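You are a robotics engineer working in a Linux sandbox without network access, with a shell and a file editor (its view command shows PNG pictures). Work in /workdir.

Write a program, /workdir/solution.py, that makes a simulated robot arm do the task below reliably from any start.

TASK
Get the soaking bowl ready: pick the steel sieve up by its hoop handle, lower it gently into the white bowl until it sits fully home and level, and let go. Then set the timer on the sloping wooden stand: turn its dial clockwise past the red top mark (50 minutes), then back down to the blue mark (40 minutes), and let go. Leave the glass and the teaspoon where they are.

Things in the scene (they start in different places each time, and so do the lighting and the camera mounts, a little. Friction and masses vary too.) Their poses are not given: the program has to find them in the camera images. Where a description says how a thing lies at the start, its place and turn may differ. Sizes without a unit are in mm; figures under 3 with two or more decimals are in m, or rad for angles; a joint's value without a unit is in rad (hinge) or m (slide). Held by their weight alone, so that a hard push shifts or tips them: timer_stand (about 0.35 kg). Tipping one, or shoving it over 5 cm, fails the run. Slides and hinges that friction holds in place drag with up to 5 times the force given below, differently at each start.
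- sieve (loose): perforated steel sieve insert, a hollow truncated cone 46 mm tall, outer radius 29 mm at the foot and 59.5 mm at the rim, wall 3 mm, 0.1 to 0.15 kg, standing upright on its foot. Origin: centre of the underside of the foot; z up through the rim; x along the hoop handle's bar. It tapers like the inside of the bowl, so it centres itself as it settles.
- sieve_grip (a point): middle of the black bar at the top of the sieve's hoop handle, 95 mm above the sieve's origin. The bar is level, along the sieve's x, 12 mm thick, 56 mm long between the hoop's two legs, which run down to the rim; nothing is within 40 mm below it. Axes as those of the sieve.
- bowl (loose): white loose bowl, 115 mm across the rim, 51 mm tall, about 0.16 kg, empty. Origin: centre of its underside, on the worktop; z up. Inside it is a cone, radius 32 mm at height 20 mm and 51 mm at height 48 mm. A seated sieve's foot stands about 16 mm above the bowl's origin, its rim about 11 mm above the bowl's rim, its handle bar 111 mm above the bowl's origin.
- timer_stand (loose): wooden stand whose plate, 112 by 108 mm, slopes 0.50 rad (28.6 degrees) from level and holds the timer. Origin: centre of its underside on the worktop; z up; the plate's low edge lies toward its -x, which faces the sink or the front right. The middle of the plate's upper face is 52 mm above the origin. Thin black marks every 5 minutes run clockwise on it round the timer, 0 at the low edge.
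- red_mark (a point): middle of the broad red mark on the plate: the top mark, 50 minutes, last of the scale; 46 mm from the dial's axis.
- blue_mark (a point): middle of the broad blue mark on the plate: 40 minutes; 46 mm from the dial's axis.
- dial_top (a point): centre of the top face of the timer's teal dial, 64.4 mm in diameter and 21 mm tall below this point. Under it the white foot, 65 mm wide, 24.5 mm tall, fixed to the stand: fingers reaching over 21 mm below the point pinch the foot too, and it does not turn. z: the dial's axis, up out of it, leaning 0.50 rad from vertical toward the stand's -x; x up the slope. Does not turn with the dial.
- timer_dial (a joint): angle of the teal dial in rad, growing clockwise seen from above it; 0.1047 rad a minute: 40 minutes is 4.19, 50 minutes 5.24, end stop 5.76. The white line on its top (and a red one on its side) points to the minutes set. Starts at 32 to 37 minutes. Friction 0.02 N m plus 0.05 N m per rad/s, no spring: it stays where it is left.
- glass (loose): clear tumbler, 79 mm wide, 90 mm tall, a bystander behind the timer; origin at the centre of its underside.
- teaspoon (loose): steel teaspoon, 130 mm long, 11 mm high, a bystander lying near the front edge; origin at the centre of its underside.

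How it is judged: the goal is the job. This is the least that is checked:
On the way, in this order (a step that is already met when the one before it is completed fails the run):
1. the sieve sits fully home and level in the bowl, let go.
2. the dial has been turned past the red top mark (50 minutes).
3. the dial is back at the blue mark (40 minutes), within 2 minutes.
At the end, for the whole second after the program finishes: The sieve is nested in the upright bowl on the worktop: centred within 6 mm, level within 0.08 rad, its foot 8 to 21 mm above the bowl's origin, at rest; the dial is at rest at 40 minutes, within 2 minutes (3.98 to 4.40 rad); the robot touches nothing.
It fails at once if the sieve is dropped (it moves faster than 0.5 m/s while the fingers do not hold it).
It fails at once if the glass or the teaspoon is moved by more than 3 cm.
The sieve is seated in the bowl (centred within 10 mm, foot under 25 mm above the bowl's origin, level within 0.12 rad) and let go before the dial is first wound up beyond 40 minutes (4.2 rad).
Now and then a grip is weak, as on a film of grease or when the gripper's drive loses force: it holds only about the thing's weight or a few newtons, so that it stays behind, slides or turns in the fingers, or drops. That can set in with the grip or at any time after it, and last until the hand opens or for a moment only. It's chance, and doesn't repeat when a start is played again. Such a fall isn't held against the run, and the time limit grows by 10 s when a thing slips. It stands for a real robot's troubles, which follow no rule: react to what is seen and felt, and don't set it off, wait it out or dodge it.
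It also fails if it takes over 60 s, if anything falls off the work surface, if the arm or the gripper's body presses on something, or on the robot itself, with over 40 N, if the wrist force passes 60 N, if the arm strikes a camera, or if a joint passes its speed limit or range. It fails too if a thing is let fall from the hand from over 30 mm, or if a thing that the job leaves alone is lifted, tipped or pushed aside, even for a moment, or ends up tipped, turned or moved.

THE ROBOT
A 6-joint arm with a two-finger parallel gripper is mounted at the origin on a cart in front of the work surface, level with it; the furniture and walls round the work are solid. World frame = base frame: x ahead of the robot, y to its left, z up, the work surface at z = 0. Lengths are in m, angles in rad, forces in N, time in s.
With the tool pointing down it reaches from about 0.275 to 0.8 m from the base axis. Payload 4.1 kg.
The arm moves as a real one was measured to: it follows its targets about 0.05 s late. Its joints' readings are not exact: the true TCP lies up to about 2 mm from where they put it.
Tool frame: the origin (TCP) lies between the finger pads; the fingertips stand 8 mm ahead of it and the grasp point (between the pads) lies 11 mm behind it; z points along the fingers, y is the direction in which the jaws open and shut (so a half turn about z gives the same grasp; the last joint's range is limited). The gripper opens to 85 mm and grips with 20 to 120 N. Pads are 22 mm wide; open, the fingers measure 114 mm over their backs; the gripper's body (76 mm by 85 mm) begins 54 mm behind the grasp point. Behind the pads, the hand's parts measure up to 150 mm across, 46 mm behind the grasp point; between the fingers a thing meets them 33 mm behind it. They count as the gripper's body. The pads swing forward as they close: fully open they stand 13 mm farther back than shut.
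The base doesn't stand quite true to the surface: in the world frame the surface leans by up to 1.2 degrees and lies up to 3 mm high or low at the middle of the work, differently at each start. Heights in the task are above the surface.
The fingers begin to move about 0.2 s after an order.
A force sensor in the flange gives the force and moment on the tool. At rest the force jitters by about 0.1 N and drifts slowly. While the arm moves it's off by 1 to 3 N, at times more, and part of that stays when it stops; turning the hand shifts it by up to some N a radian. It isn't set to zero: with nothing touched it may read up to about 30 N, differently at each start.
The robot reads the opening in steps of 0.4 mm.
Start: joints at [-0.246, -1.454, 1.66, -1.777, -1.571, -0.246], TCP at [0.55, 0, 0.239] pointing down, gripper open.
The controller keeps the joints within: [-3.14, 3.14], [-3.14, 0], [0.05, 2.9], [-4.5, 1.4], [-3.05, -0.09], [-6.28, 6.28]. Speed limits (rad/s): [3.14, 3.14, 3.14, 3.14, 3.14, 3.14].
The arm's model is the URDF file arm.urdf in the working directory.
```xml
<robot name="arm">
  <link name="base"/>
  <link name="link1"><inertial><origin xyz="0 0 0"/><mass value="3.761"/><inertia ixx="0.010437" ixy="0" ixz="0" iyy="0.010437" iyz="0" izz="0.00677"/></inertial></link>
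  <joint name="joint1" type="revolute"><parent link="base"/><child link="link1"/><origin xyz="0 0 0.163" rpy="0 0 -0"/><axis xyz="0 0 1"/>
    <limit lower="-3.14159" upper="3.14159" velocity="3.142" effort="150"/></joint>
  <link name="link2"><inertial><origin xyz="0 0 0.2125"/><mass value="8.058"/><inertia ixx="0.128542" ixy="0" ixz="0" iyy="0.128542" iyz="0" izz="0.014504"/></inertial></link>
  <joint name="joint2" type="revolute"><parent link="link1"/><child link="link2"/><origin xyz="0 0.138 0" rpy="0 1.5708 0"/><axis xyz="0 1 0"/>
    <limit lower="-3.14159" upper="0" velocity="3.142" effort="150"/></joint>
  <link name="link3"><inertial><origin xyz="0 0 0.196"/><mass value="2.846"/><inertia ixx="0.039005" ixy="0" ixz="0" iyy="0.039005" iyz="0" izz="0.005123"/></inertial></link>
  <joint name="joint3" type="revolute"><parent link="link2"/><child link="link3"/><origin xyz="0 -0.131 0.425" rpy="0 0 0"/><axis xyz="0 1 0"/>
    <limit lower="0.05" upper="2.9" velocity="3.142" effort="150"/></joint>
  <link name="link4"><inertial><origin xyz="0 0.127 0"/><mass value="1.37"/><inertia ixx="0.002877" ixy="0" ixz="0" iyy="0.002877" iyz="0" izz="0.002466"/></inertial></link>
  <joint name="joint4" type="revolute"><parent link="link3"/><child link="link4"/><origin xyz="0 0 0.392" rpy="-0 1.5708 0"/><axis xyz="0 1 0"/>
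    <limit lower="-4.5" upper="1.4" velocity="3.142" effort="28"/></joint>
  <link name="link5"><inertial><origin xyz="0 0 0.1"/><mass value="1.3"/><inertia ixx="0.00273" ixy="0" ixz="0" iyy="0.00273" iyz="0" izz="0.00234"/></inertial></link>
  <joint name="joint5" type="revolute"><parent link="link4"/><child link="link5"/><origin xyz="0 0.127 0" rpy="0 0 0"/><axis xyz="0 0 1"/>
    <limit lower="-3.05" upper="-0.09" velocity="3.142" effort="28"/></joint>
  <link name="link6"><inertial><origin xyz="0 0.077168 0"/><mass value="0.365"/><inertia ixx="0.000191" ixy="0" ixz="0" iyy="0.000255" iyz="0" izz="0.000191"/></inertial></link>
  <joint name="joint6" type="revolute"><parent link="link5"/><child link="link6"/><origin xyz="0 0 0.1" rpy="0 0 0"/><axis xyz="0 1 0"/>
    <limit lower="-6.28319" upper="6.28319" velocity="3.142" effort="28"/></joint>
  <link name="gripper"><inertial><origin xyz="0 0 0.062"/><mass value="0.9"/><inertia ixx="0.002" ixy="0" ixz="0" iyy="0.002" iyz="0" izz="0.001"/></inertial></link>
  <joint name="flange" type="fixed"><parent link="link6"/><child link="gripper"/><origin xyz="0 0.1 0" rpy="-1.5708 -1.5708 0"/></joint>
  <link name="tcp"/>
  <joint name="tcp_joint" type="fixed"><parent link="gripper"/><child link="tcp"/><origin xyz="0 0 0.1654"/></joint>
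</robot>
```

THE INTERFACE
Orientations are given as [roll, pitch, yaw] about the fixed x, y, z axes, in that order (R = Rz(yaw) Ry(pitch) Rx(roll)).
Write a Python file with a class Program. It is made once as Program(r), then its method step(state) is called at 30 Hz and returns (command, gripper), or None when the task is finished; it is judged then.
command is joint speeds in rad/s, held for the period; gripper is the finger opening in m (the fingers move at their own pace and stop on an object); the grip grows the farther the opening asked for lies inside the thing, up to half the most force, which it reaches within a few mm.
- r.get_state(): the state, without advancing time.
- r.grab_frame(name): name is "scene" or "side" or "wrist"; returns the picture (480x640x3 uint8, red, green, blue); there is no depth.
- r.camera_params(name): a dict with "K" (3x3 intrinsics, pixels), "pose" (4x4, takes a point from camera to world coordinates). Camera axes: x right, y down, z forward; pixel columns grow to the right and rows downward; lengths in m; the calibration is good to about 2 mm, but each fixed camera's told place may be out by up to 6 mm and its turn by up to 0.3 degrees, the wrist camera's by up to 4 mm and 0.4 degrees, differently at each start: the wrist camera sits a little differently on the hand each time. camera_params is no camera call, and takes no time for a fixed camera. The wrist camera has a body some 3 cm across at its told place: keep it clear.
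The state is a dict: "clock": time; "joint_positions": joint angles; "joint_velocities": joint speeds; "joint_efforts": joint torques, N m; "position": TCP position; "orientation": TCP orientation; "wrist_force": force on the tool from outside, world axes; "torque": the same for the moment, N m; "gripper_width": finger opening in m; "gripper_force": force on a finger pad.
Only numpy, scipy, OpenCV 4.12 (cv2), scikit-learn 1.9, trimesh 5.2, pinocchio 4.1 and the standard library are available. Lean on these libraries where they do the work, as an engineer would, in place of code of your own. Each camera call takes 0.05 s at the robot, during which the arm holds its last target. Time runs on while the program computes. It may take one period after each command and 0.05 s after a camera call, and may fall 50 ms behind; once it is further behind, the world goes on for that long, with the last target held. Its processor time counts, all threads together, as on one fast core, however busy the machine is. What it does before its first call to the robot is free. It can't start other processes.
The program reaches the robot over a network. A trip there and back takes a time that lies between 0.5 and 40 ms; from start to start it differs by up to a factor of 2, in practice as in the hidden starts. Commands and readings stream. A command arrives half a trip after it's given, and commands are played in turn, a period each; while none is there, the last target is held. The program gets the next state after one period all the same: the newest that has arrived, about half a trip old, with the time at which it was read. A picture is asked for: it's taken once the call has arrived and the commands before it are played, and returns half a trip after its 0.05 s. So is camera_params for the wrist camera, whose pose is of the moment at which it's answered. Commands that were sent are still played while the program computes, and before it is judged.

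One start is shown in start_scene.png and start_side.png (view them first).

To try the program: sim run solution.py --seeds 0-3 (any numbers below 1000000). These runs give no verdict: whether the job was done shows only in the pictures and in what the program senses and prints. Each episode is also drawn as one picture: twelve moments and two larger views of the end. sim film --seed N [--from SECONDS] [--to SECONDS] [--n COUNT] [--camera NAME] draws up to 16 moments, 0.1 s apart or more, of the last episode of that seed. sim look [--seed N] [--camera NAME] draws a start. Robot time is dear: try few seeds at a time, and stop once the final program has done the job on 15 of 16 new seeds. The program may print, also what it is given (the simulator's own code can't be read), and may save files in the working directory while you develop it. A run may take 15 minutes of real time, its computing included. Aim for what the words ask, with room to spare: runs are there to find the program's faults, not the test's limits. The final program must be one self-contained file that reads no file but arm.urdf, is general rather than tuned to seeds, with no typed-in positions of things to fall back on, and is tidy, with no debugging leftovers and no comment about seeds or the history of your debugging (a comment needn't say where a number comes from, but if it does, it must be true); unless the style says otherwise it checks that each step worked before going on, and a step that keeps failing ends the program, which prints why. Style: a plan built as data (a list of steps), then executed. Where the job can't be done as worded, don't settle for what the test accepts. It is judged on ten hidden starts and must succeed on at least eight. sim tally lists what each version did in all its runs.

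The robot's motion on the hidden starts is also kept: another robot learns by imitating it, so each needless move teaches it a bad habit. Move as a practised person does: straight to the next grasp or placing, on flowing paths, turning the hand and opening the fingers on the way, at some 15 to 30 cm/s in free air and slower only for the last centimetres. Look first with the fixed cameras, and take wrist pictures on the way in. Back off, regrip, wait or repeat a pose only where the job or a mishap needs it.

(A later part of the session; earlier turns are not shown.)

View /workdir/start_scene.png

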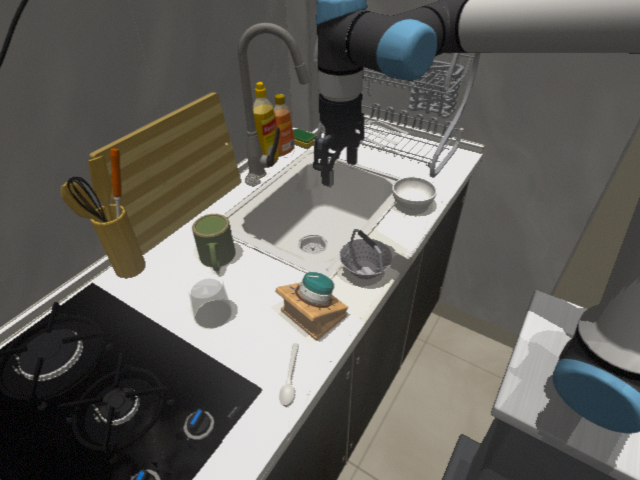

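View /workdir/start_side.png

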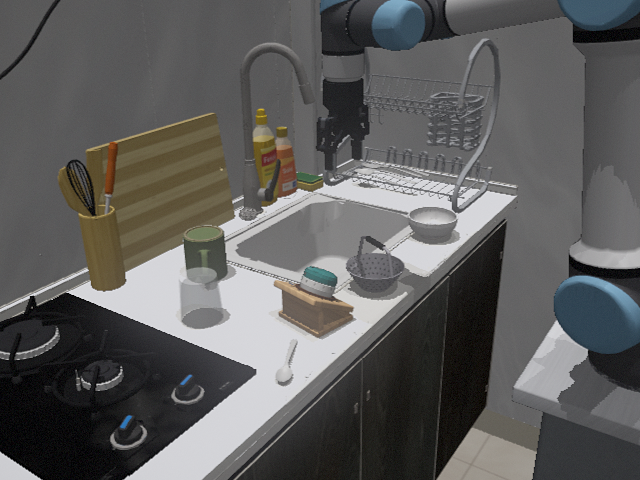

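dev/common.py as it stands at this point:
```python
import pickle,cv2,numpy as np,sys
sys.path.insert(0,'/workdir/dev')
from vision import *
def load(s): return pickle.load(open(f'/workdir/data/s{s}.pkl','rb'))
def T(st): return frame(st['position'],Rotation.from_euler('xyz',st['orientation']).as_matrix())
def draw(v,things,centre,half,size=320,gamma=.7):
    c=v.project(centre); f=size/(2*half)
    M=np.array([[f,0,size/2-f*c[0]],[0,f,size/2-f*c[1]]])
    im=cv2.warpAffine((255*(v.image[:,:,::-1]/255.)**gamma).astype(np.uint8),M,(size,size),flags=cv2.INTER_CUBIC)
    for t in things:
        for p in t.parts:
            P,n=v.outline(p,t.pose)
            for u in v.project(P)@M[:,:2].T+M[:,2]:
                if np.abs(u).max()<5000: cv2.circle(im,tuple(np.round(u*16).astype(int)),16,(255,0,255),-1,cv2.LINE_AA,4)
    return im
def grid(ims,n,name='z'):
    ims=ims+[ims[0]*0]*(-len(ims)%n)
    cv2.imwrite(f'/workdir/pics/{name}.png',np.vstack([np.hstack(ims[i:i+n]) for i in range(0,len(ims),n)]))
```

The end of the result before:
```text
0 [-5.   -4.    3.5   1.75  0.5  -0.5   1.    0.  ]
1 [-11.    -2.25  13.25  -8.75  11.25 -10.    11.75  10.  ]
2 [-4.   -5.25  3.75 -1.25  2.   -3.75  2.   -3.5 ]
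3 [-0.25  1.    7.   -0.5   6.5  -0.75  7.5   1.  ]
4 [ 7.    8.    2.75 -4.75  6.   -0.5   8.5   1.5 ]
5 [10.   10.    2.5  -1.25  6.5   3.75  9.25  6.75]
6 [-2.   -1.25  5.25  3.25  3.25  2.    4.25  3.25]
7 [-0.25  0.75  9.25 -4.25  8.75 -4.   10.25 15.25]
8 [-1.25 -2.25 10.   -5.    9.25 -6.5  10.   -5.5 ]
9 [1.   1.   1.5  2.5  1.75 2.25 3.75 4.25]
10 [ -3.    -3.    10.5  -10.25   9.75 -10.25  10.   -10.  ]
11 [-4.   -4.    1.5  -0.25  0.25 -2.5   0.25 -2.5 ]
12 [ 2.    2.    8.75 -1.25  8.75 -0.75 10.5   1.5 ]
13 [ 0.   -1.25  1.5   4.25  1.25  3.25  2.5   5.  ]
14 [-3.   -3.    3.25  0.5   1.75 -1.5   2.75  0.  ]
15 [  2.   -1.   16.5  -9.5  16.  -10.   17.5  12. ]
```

```bash
cd /workdir; cat >> dev/vision.py <<'E'


# ---------------------------------------------------------------- finding the things

# Straight edges of a fully open finger in the tool frame: their two ends, and the way to their brighter side.
FINGER_EDGES = [((0.010, 0.0435, -0.007), (0.010, 0.049, -0.007), X),
                ((0.002, 0.0426, -0.005), (-0.008, 0.0426, -0.005), -Y),
                ((-0.011, 0.0426, -0.008), (-0.011, 0.0426, -0.030), -Y),
                ((0.011, 0.0435, -0.012), (0.011, 0.0435, -0.036), Y)]


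def true_mount(image, K, mount):
    """Correct the wrist camera's told place on the hand by where it sees the open fingers."""
    view = View(image, K, mount, 1)
    span = np.linspace(-0.0075, 0.0075, 31)
    offsets = box(span, span, span)
    steps = np.arange(-30, 30.01, 0.5)
    score = np.zeros(len(offsets))
    for start, end, brighter in FINGER_EDGES:
        for side in ([1, 1, 1], [1, -1, 1]):
            points = np.linspace(start, end, 13) * side
            pixels = view.project(points)
            normal = unit(pixels[-1] - pixels[0])[::-1] * [1, -1]
            normal *= np.sign((view.project(points[6] + 0.001 * brighter * side) - pixels[6]) @ normal)
            profile = np.median(view.sample("grey", pixels[:, None] + normal * steps[:, None]), axis=0)
            rise = cv2.GaussianBlur(np.gradient(np.sqrt(profile))[None], (0, 0), 1.5)[0]
            score += np.interp((view.project(points[6] - offsets) - pixels[6]) @ normal, steps, rise / rise.max())
    weights = np.exp(8 * (score - score.max()))
    return frame(mount[:3, 3] + weights @ offsets / weights.sum(), mount[:3, :3])


def blobs(mask, smallest, largest):
    _, _, stats, centres = cv2.connectedComponentsWithStats(mask.astype(np.uint8))
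    return centres[1:][(stats[1:, cv2.CC_STAT_AREA] >= smallest) & (stats[1:, cv2.CC_STAT_AREA] <= largest)]


def within_reach(points):
    distance = np.linalg.norm(points[..., :2], axis=-1)
    return (distance > REACH[0]) & (distance < REACH[1]) & (points[..., 0] > 0)


def triangulate(views, pixels, heights):
    """Pair blobs of two views: (point, its two pixels) wherever their rays meet within reach."""
    found = []
    (a, b), rays = (v.pose[:3, 3] for v in views), [[v.ray(p) for p in px] for v, px in zip(views, pixels)]
    for pixel_a, ray_a in zip(pixels[0], rays[0]):
        for pixel_b, ray_b in zip(pixels[1], rays[1]):
            s, t = np.linalg.lstsq(np.c_[ray_a, -ray_b], b - a, rcond=None)[0]
            p, q = a + s * ray_a, b + t * ray_b
            if np.linalg.norm(p - q) < 0.025 and within_reach(p) and heights[0] < p[2] < heights[1]:
                found.append(((p + q) / 2, (pixel_a, pixel_b)))
    return found


def at_height(views, pixels, height):
    """The point at a given height that comes nearest to the pixels' rays."""
    across = [np.eye(3) - np.outer(r, r) for r in (v.ray(p) for v, p in zip(views, pixels))]
    target = np.concatenate([m @ (v.pose[:3, 3] - height * Z) for m, v in zip(across, views)])
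    return np.r_[np.linalg.lstsq(np.vstack(across)[:, :2], target, rcond=None)[0], height]


def teal_mask(view):
    return cv2.inRange(view.hsv, (77, 70, 30), (94, 255, 255))


def timer_pose(dial_top, yaw):
    return frame(dial_top, turn(Z, yaw) @ turn(Y, -SLOPE))


def find_timer(fixed):
    """The teal dial gives the timer's place, and the wooden plate round it the way it slopes."""
    height = PLATE_HEIGHT + (PLATE_DEPTH - 0.008) * np.cos(SLOPE)
    pixels = [blobs(cv2.morphologyEx(teal_mask(v), cv2.MORPH_CLOSE, np.ones((5, 5))), 120, 2500) for v in fixed]
    pairs = triangulate(fixed, pixels, (height - 0.05, height + 0.05))
    if not pairs:
        return None
    centre = at_height(fixed, min(pairs, key=lambda pair: abs(pair[0][2] - height))[1], height)
    plate = box(np.linspace(-0.052, 0.052, 9), np.linspace(-0.05, 0.05, 9), (-PLATE_DEPTH,))
    poses = [timer_pose(centre, yaw) @ frame(0.008 * Z) for yaw in np.arange(0, 2 * np.pi, 0.08)]
    points = np.array([apply(pose, plate) for pose in poses])
    wood = sum((v.sample("wood", v.project(points)) > 0.12).mean(axis=1) for v in fixed)
    return Thing(TIMER, poses[wood.argmax()], STANDING)


STANDING = (0.01, 0.01, 0.003, 0.006, 0.006, 0.3)


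def dark_mask(view):
    """Small patches that are much darker than what lies round them."""
    return view.grey < 0.52 * cv2.morphologyEx(view.grey, cv2.MORPH_CLOSE, np.ones((13, 13)))


def edge_score(view, points):
    """How well closed curves (..., n, 3) follow edges in a picture, from 0 to 1."""
    pixels = view.project(points)
    along = unit(np.roll(pixels, -1, axis=-2) - np.roll(pixels, 1, axis=-2))
    across = along[..., ::-1] * [1, -1]
    contrast = [np.abs(view.sample("grey", pixels + d) - view.sample("grey", pixels - d)) for d in (across, along)]
    return ((contrast[0] - contrast[1]) / (contrast[0] + contrast[1] + 0.03) * view.contains(pixels)).mean(axis=-1)


def find_sieve(views):
    """The black bar in the two fixed views (the first two) gives the place of the upright sieve."""
    fixed, found = views[:2], []
    pixels = [blobs(cv2.morphologyEx(dark_mask(v).astype(np.uint8), cv2.MORPH_OPEN, np.ones((3, 3))), 15, 400) for v in fixed]
    for _, pair in triangulate(fixed, pixels, (BAR_HEIGHT - 0.05, BAR_HEIGHT + 0.05)):
        centre = at_height(fixed, pair, BAR_HEIGHT)
        yaws = np.arange(-np.pi / 2, np.pi / 2, 0.08)
        axes = np.c_[np.cos(yaws), np.sin(yaws), 0 * yaws][:, None] * np.linspace(-0.028, 0.028, 15)[:, None]
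        shade = sum(v.sample("grey", v.project(centre + axes) - v.project(centre) + p).mean(axis=1) for v, p in zip(fixed, pair))
        sieve = Thing(SIEVE, frame(centre, turn(Z, yaws[shade.argmin()])), STANDING)
        trial = [copy(v) for v in fixed]
        for v, p in zip(trial, pair):
            v.shift = v.shift + p - v.project(centre)
        fit([sieve], trial, (3, 2, 2))
        found.append(sieve)
    return found


def find_bowl(views, sieve):
    """Search the worktop for a circle of the bowl's size at the height of its rim, away from the sieve."""
    cell, size = 0.003, 400
    to_world = np.array([[cell, 0, 0], [0, cell, -cell * size / 2], [0, 0, BOWL_HEIGHT]])
    u, w = np.meshgrid(*[np.arange(-22.0, 23)] * 2)
    band = np.exp(-0.5 * ((np.hypot(u, w) - (BOWL_RADIUS - 0.002) / cell) / 1.0) ** 2)
    kernels = [(band * f(2 * np.arctan2(w, u)) / band.sum()).astype(np.float32) for f in (np.cos, np.sin)]
    score = np.zeros((size, size * 3 // 4), np.float32)
    for view in views:
        warp = view.K @ view.pose[:3, :3].T @ (to_world - np.outer(view.pose[:3, 3], Z))
        warp[:2] += np.outer(view.shift, warp[2])
        plan = cv2.warpPerspective(view.grey, warp, score.shape[::-1], flags=cv2.INTER_LINEAR | cv2.WARP_INVERSE_MAP, borderValue=np.nan)
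        gx, gy = (np.nan_to_num(cv2.Sobel(plan, -1, *d, scale=1 / 8)) for d in ((1, 0), (0, 1)))
        power = gx ** 2 + gy ** 2 + 0.008 ** 2
        score += cv2.filter2D((gx ** 2 - gy ** 2) / power, -1, kernels[0]) + cv2.filter2D(2 * gx * gy / power, -1, kernels[1])
    places = np.dstack([*np.meshgrid(np.arange(score.shape[1]), np.arange(size)), np.ones(score.shape)]) @ to_world.T
    score *= within_reach(places) & (np.linalg.norm(places[..., :2] - sieve.pose[:2, 3], axis=-1) > 0.09)
    best=places.reshape(-1, 3)[score.argmax()]
    second=(score*(np.linalg.norm(places-best,axis=-1)>.03)).max()
    return Thing(BOWL, frame(best * [1, 1, 0]), STANDING), score.max(), second
E
sed -i '1i from copy import copy' dev/vision.py
cat > dev/v2.py <<'E'
from common import *
import time
cv2.setNumThreads(1)
np.set_printoptions(precision=3,suppress=True,linewidth=200)
ims=[];ims2=[];offs=[]
for s in range(16):
    d=load(s); t=time.time()
    told=np.linalg.inv(T(d['state']))@d['wrist'][1]['pose']
    m=true_mount(d['wrist'][0],d['wrist'][1]['K'],told); offs.append((m-told)[:3,3]*1000)
    V=[View(d[n][0],d[n][1]['K'],d[n][1]['pose'],2.5) for n in('scene','side')]+[View(d['wrist'][0],d['wrist'][1]['K'],T(d['state'])@m,.7)]
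    tm=find_timer(V[:2]); c=find_sieve(V); sv=max(c,key=lambda t:sum(t.support))
    t0=tm.pose.copy(); s0=sv.pose.copy()
    print(s,offs[-1],[np.array(x.support) for x in c])
    fit([tm,sv],V,(10,7,5,3,2))
    b,sc,sc2=find_bowl(V,sv); b0=b.pose.copy()
    fit([tm,sv,b],V,(3,2,2))
    print('   t',tm.pose[:3,3],(tm.pose-t0)[:3,3],'yaw %.2f %.2f'%(np.arctan2(tm.pose[1,0],tm.pose[0,0]),np.arctan2(t0[1,0],t0[0,0])),np.array(tm.support),'\n   s',sv.pose[:3,3],(sv.pose-s0)[:3,3],np.array(sv.support),'b',b.pose[:3,3],(b.pose-b0)[:3,3],np.array(b.support),'%.2f %.2f'%(sc,sc2),[v.shift for v in V],'%.2f'%(time.time()-t))
    ims+=[draw(V[2],[x],apply(x.pose,o),90) for x,o in((tm,-.03*Z),(sv,-.04*Z),(b,.04*Z))]
    ims2+=[draw(V[1],[x],apply(x.pose,o),45) for x,o in((tm,-.03*Z),(sv,-.04*Z),(b,.04*Z))]
print(np.mean(offs,0),np.std(offs,0))
grid(ims[:30],6);grid(ims2[:30],6,'z2')
E
cd dev; python v2.py
```

```text
0 [-0.023  0.312  3.245] [array([0.333, 0.135]), array([1.   , 0.771])]
   t [0.625 0.134 0.092] [ 0.002 -0.005 -0.   ] yaw 1.41 1.36 [0.58  0.535 0.64  0.6  ] 
   s [ 0.495 -0.234  0.093] [ 0.    -0.002 -0.001] [0.667 0.657] b [ 0.495 -0.068 -0.002] [-0.    -0.002 -0.002] [0.622 0.74 ] 1.55 0.78 [array([ 1.52 , -1.051]), array([-1.723,  2.676]), array([ 0.049, -0.074])] 0.25
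1 [-0.547  4.031  2.62 ] [array([0.933, 0.781]), array([0.421, 0.156]), array([0.228, 0.167]), array([0.432, 0.128]), array([0.194, 0.329]), array([0.065, 0.183]), array([0.203, 0.265]), array([0.155, 0.191])]
   t [0.607 0.192 0.086] [-0.001 -0.006 -0.006] yaw 0.86 0.88 [0.437 0.45  0.417 0.5  ] 
   s [ 0.493 -0.015  0.092] [-0.006  0.003 -0.002] [0.908 0.826] b [ 0.488 -0.268  0.001] [ 0.002 -0.001  0.001] [0.503 0.703] 1.92 0.98 [array([-2.306, -0.686]), array([-0.009, -2.287]), array([-0.018,  0.184])] 0.27
2 [0.947 1.    1.978] [array([0.951, 0.885]), array([0.333, 0.25 ]), array([0.577, 0.312]), array([0.172, 0.323]), array([0.229, 0.281]), array([0.333, 0.208]), array([0.5  , 0.107]), array([0.289, 0.107]), array([0.156, 0.189]), array([0.466, 0.055]), array([0.321, 0.099]), array([0.225, 0.343]), array([0.364, 0.132]), array([0.294, 0.208])]
   t [0.634 0.154 0.094] [ 0.004 -0.004  0.002] yaw 1.08 1.12 [0.289 0.263 0.24  0.   ] 
   s [ 0.498 -0.241  0.09 ] [ 0.003 -0.007 -0.004] [0.615 0.71 ] b [ 0.493 -0.055 -0.   ] [ 0.001 -0.001 -0.   ] [0.378 0.667] 1.74 0.98 [array([1.815, 1.745]), array([-1.238,  1.078]), array([-0.07 ,  0.004])] 0.35
3 [-2.484  1.5    3.874] [array([0.854, 0.896]), array([0.245, 0.323]), array([0.185, 0.281]), array([0.311, 0.208]), array([0.196, 0.24 ]), array([0.352, 0.165]), array([0.505, 0.192]), array([0.26, 0.25]), array([0.506, 0.13 ]), array([0.489, 0.149]), array([0.325, 0.2  ]), array([0.317, 0.206]), array([0.132, 0.279]), array([0.152, 0.209])]
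   t [0.589 0.146 0.087] [-0.001 -0.006 -0.005] yaw 1.36 1.44 [0.487 0.444 0.458 0.464] 
   s [ 0.485 -0.073  0.087] [-0.004 -0.002 -0.008] [0.907 0.875] b [ 0.479 -0.263 -0.001] [ 0.002 -0.005 -0.001] [0.43  0.623] 1.65 0.96 [array([-2.316, -1.982]), array([-0.703, -3.284]), array([-0.023, -0.079])] 0.35
4 [-2.527  1.5   -1.03 ] [array([0.977, 0.896]), array([0.188, 0.154])]
   t [0.597 0.184 0.09 ] [-0.003 -0.005 -0.002] yaw 1.51 1.60 [0.616 0.504 0.417 0.448] 
   s [ 0.496 -0.288  0.093] [-0.006  0.    -0.001] [0.932 0.852] b [ 0.5   -0.049  0.001] [ 0.002 -0.001  0.001] [0.524 0.755] 2.08 0.94 [array([-1.1  , -1.588]), array([-2.486,  0.861]), array([-0.091,  0.252])] 0.32
5 [-4.909  0.521  0.766] [array([0.891, 0.896]), array([0.2  , 0.177]), array([0.547, 0.302]), array([0.479, 0.24 ]), array([0.386, 0.229]), array([0.43 , 0.271]), array([0.141, 0.26 ]), array([0.308, 0.205])]
   t [0.565 0.195 0.087] [-0.005 -0.001 -0.005] yaw 1.56 1.60 [0.548 0.379 0.478 0.429] 
   s [ 0.495 -0.028  0.086] [-0.01   0.004 -0.007] [0.916 0.819] b [ 0.474 -0.257 -0.002] [ 0.003 -0.005 -0.002] [0.268 0.445] 1.49 0.95 [array([-3.932, -3.91 ]), array([-2.11 , -2.904]), array([-0.092,  0.062])] 0.47
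6 [-2.109  0.497  4.933] [array([0.94 , 0.854]), array([0.325, 0.293]), array([0.385, 0.171])]
   t [0.556 0.143 0.09 ] [-0.01  -0.001 -0.002] yaw 1.21 1.28 [0.379 0.493 0.435 0.63 ] 
   s [ 0.501 -0.268  0.089] [-0.009 -0.    -0.006] [0.966 0.803] b [ 0.492 -0.063 -0.001] [ 0.    -0.003 -0.001] [0.497 0.594] 2.11 1.11 [array([-3.554, -2.499]), array([-2.121, -2.79 ]), array([-0.045,  0.105])] 0.45
7 [-1.998  2.5    3.072] [array([0.25 , 0.198]), array([0.97 , 0.844]), array([0.527, 0.292]), array([0.382, 0.229]), array([0.37 , 0.167])]
   t [0.593 0.138 0.091] [-0.002 -0.006 -0.001] yaw 1.34 1.44 [0.457 0.514 0.5   0.448] 
   s [ 0.493 -0.021  0.09 ] [-0.003 -0.005 -0.004] [0.956 0.819] b [ 0.481 -0.227 -0.   ] [ 0.001 -0.002 -0.   ] [0.379 0.527] 1.80 0.99 [array([-0.797,  0.108]), array([-3.505, -1.668]), array([0.093, 0.06 ])] 0.39
8 [-1.004  3.     3.035] [array([1.   , 0.854])]
   t [0.598 0.196 0.089] [-0.005 -0.003 -0.003] yaw 0.81 0.88 [0.484 0.473 0.167 0.393] 
   s [ 0.5   -0.285  0.094] [-0.006  0.007 -0.001] [0.961 0.795] b [ 0.491 -0.013  0.001] [ 0.002 -0.001  0.001] [0.7   0.823] 1.94 1.06 [array([-2.75 , -1.531]), array([ 1.244, -2.712]), array([-0.146,  0.091])] 0.31
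9 [-2.052 -0.     2.674] [array([0.919, 0.729])]
   t [0.603 0.173 0.095] [-0.002 -0.001  0.003] yaw 1.08 1.12 [0.265 0.237 0.375 0.241] 
   s [ 0.5   -0.068  0.089] [ 0.    -0.009 -0.004] [0.855 0.715] b [ 0.495 -0.226  0.   ] [-0.    -0.001  0.   ] [0.419 0.687] 2.22 1.03 [array([ 0.686, -0.953]), array([-3.473,  2.407]), array([0.042, 0.095])] 0.31
Traceback (most recent call last):
  File "/workdir/dev/v2.py", line 12, in <module>
    t0=tm.pose.copy(); s0=sv.pose.copy()
       ^^^^^^^
AttributeError: 'NoneType' object has no attribute 'pose'
```

```bash
cd /workdir/dev; cat > t.py <<'E'
from common import *
for s in range(16):
    d=load(s);o=[]
    for n in('scene','side'):
        h=cv2.cvtColor(d[n][0],cv2.COLOR_RGB2HSV); m=cv2.inRange(h,(70,40,25),(97,255,255)); m=cv2.morphologyEx(m,cv2.MORPH_OPEN,np.ones((5,5)))
        k,l,st,c=cv2.connectedComponentsWithStats(m); i=1+st[1:,4].argmax()
        o.append((st[i,4],np.percentile(h[l==i],[5,95],axis=0).T.astype(int).tolist()))
    print(s,o)
E
python t.py; sed -i 's/(77, 70, 30), (94, 255, 255)/(72, 45, 30), (95, 255, 255)/' vision.py; python v2.py | tail -19
```

View /workdir/pics/z.png

```text
0 [(np.int32(395), [[80, 87], [55, 126], [75, 106]]), (np.int32(345), [[87, 90], [90, 161], [73, 132]])]
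1 [(np.int32(538), [[80, 86], [99, 206], [60, 109]]), (np.int32(524), [[85, 88], [101, 163], [76, 130]])]
2 [(np.int32(467), [[83, 88], [81, 224], [51, 104]]), (np.int32(432), [[88, 89], [97, 163], [75, 151]])]
3 [(np.int32(444), [[83, 89], [71, 213], [60, 106]]), (np.int32(395), [[87, 89], [86, 163], [69, 132]])]
4 [(np.int32(451), [[83, 87], [57, 141], [81, 126]]), (np.int32(378), [[86, 89], [65, 118], [89, 144]])]
5 [(np.int32(485), [[82, 87], [81, 212], [71, 142]]), (np.int32(407), [[85, 88], [97, 166], [64, 147]])]
6 [(np.int32(453), [[86, 89], [63, 141], [79, 124]]), (np.int32(433), [[89, 91], [107, 173], [78, 139]])]
7 [(np.int32(428), [[82, 87], [62, 151], [74, 131]]), (np.int32(410), [[87, 90], [72, 167], [60, 137]])]
8 [(np.int32(530), [[79, 84], [66, 139], [81, 134]]), (np.int32(525), [[78, 85], [50, 105], [93, 145]])]
9 [(np.int32(492), [[85, 89], [67, 213], [57, 125]]), (np.int32(481), [[85, 89], [53, 116], [80, 136]])]
10 [(np.int32(540), [[74, 83], [57, 109], [85, 120]]), (np.int32(286), [[78, 83], [45, 68], [123, 144]])]
11 [(np.int32(497), [[83, 89], [58, 232], [44, 93]]), (np.int32(366), [[83, 88], [45, 96], [109, 158]])]
12 [(np.int32(688), [[84, 89], [63, 224], [55, 111]]), (np.int32(544), [[88, 90], [97, 175], [57, 134]])]
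13 [(np.int32(657), [[84, 89], [83, 220], [50, 106]]), (np.int32(609), [[88, 90], [112, 168], [66, 131]])]
14 [(np.int32(444), [[79, 85], [58, 118], [80, 109]]), (np.int32(390), [[86, 89], [108, 163], [82, 135]])]
15 [(np.int32(411), [[84, 89], [61, 219], [63, 125]]), (np.int32(367), [[86, 89], [97, 173], [68, 143]])]
10 [0.52 4.   0.65] [array([0.982, 0.896])]
   t [0.574 0.227 0.09 ] [-0.005 -0.002 -0.002] yaw 1.03 0.96 [0.434 0.427 0.5   0.429] 
   s [ 0.495 -0.305  0.088] [-0.002 -0.011 -0.006] [0.982 0.857] b [ 0.5   -0.073 -0.002] [-0.001 -0.004 -0.002] [0.511 0.63 ] 2.11 1.08 [array([-0.985, -1.054]), array([-3.146,  0.344]), array([0.002, 0.114])] 0.29
11 [1.    0.5   0.996] [array([0.881, 0.781]), array([0.308, 0.113]), array([0.427, 0.127])]
   t [0.596 0.258 0.095] [-0.002 -0.003  0.003] yaw 1.71 1.68 [0.554 0.259 0.188 0.2  ] 
   s [ 0.491 -0.24   0.093] [-0.003 -0.005 -0.002] [0.863 0.674] b [ 0.489 -0.048  0.   ] [-0.    -0.003  0.   ] [0.562 0.656] 1.85 0.62 [array([1.237, 1.323]), array([-4.34 , -0.847]), array([-0.025,  0.081])] 0.29
12 [-3.495  2.     4.476] [array([0.938, 0.927]), array([0.235, 0.177]), array([0.354, 0.323]), array([0.42 , 0.188]), array([0.418, 0.302]), array([0.353, 0.281]), array([0.279, 0.271]), array([0.233, 0.32 ]), array([0.275, 0.181]), array([0.25 , 0.271])]
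   t [0.495 0.253 0.083] [-0.003 -0.005 -0.009] yaw 1.25 1.28 [0.468 0.252 0.318 0.25 ] 
   s [ 0.485 -0.014  0.088] [-0.009  0.003 -0.006] [0.949 0.882] b [ 0.484 -0.284 -0.001] [ 0.001 -0.002 -0.001] [0.518 0.701] 1.90 1.17 [array([-1.417, -3.258]), array([-4.126, -3.229]), array([-0.055,  0.071])] 0.55
13 [-2.058 -0.5    3.549] [array([0.935, 0.906]), array([0.297, 0.188]), array([0.411, 0.159]), array([0.182, 0.299]), array([0.14 , 0.158])]
   t [0.561 0.225 0.087] [-0.001 -0.003 -0.005] yaw 0.83 0.80 [0.442 0.437 0.391 0.37 ] 
   s [ 0.499 -0.024  0.091] [-0.003  0.004 -0.003] [0.957 0.875] b [ 0.483 -0.228 -0.001] [ 0.    -0.003 -0.001] [0.393 0.608] 2.08 1.06 [array([ 0.063, -1.661]), array([-0.15 , -1.589]), array([-0.074, -0.082])] 0.36
14 [-0.42   0.501  2.944] [array([0.952, 0.896])]
   t [0.612 0.165 0.086] [ 0.001 -0.011 -0.006] yaw 1.37 1.44 [0.51  0.569 0.25  0.414] 
   s [ 0.497 -0.061  0.089] [-0.006 -0.004 -0.005] [0.955 0.868] b [ 0.492 -0.26  -0.001] [ 0.    -0.005 -0.001] [0.497 0.713] 1.87 0.90 [array([-2.083, -0.644]), array([-3.413, -2.061]), array([ 0.085, -0.036])] 0.34
15 [-2.983  5.     3.793] [array([0.9  , 0.677]), array([0.28 , 0.198]), array([0.358, 0.385]), array([0.226, 0.365]), array([0.566, 0.302]), array([0.184, 0.22 ]), array([0.231, 0.15 ]), array([0.167, 0.329]), array([0.183, 0.195]), array([0.198, 0.157]), array([0.358, 0.213]), array([0.247, 0.196]), array([0.085, 0.315]), array([0.436, 0.18 ]), array([0.229, 0.189]), array([0.162, 0.224]), array([0.312, 0.22 ]), array([0.232, 0.231])]
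   t [0.637 0.158 0.093] [ 0.003 -0.001  0.001] yaw 1.89 1.76 [0.358 0.131 0.28  0.3  ] 
   s [ 0.488 -0.287  0.09 ] [ 0.001 -0.003 -0.004] [0.9   0.629] b [ 0.489 -0.014 -0.001] [ 0.    -0.002 -0.001] [0.403 0.479] 1.93 0.89 [array([ 0.199, -0.947]), array([-0.041,  0.592]), array([-0.145,  0.01 ])] 0.53
[-1.509  1.648  2.599] [1.618 1.58  1.524]
```

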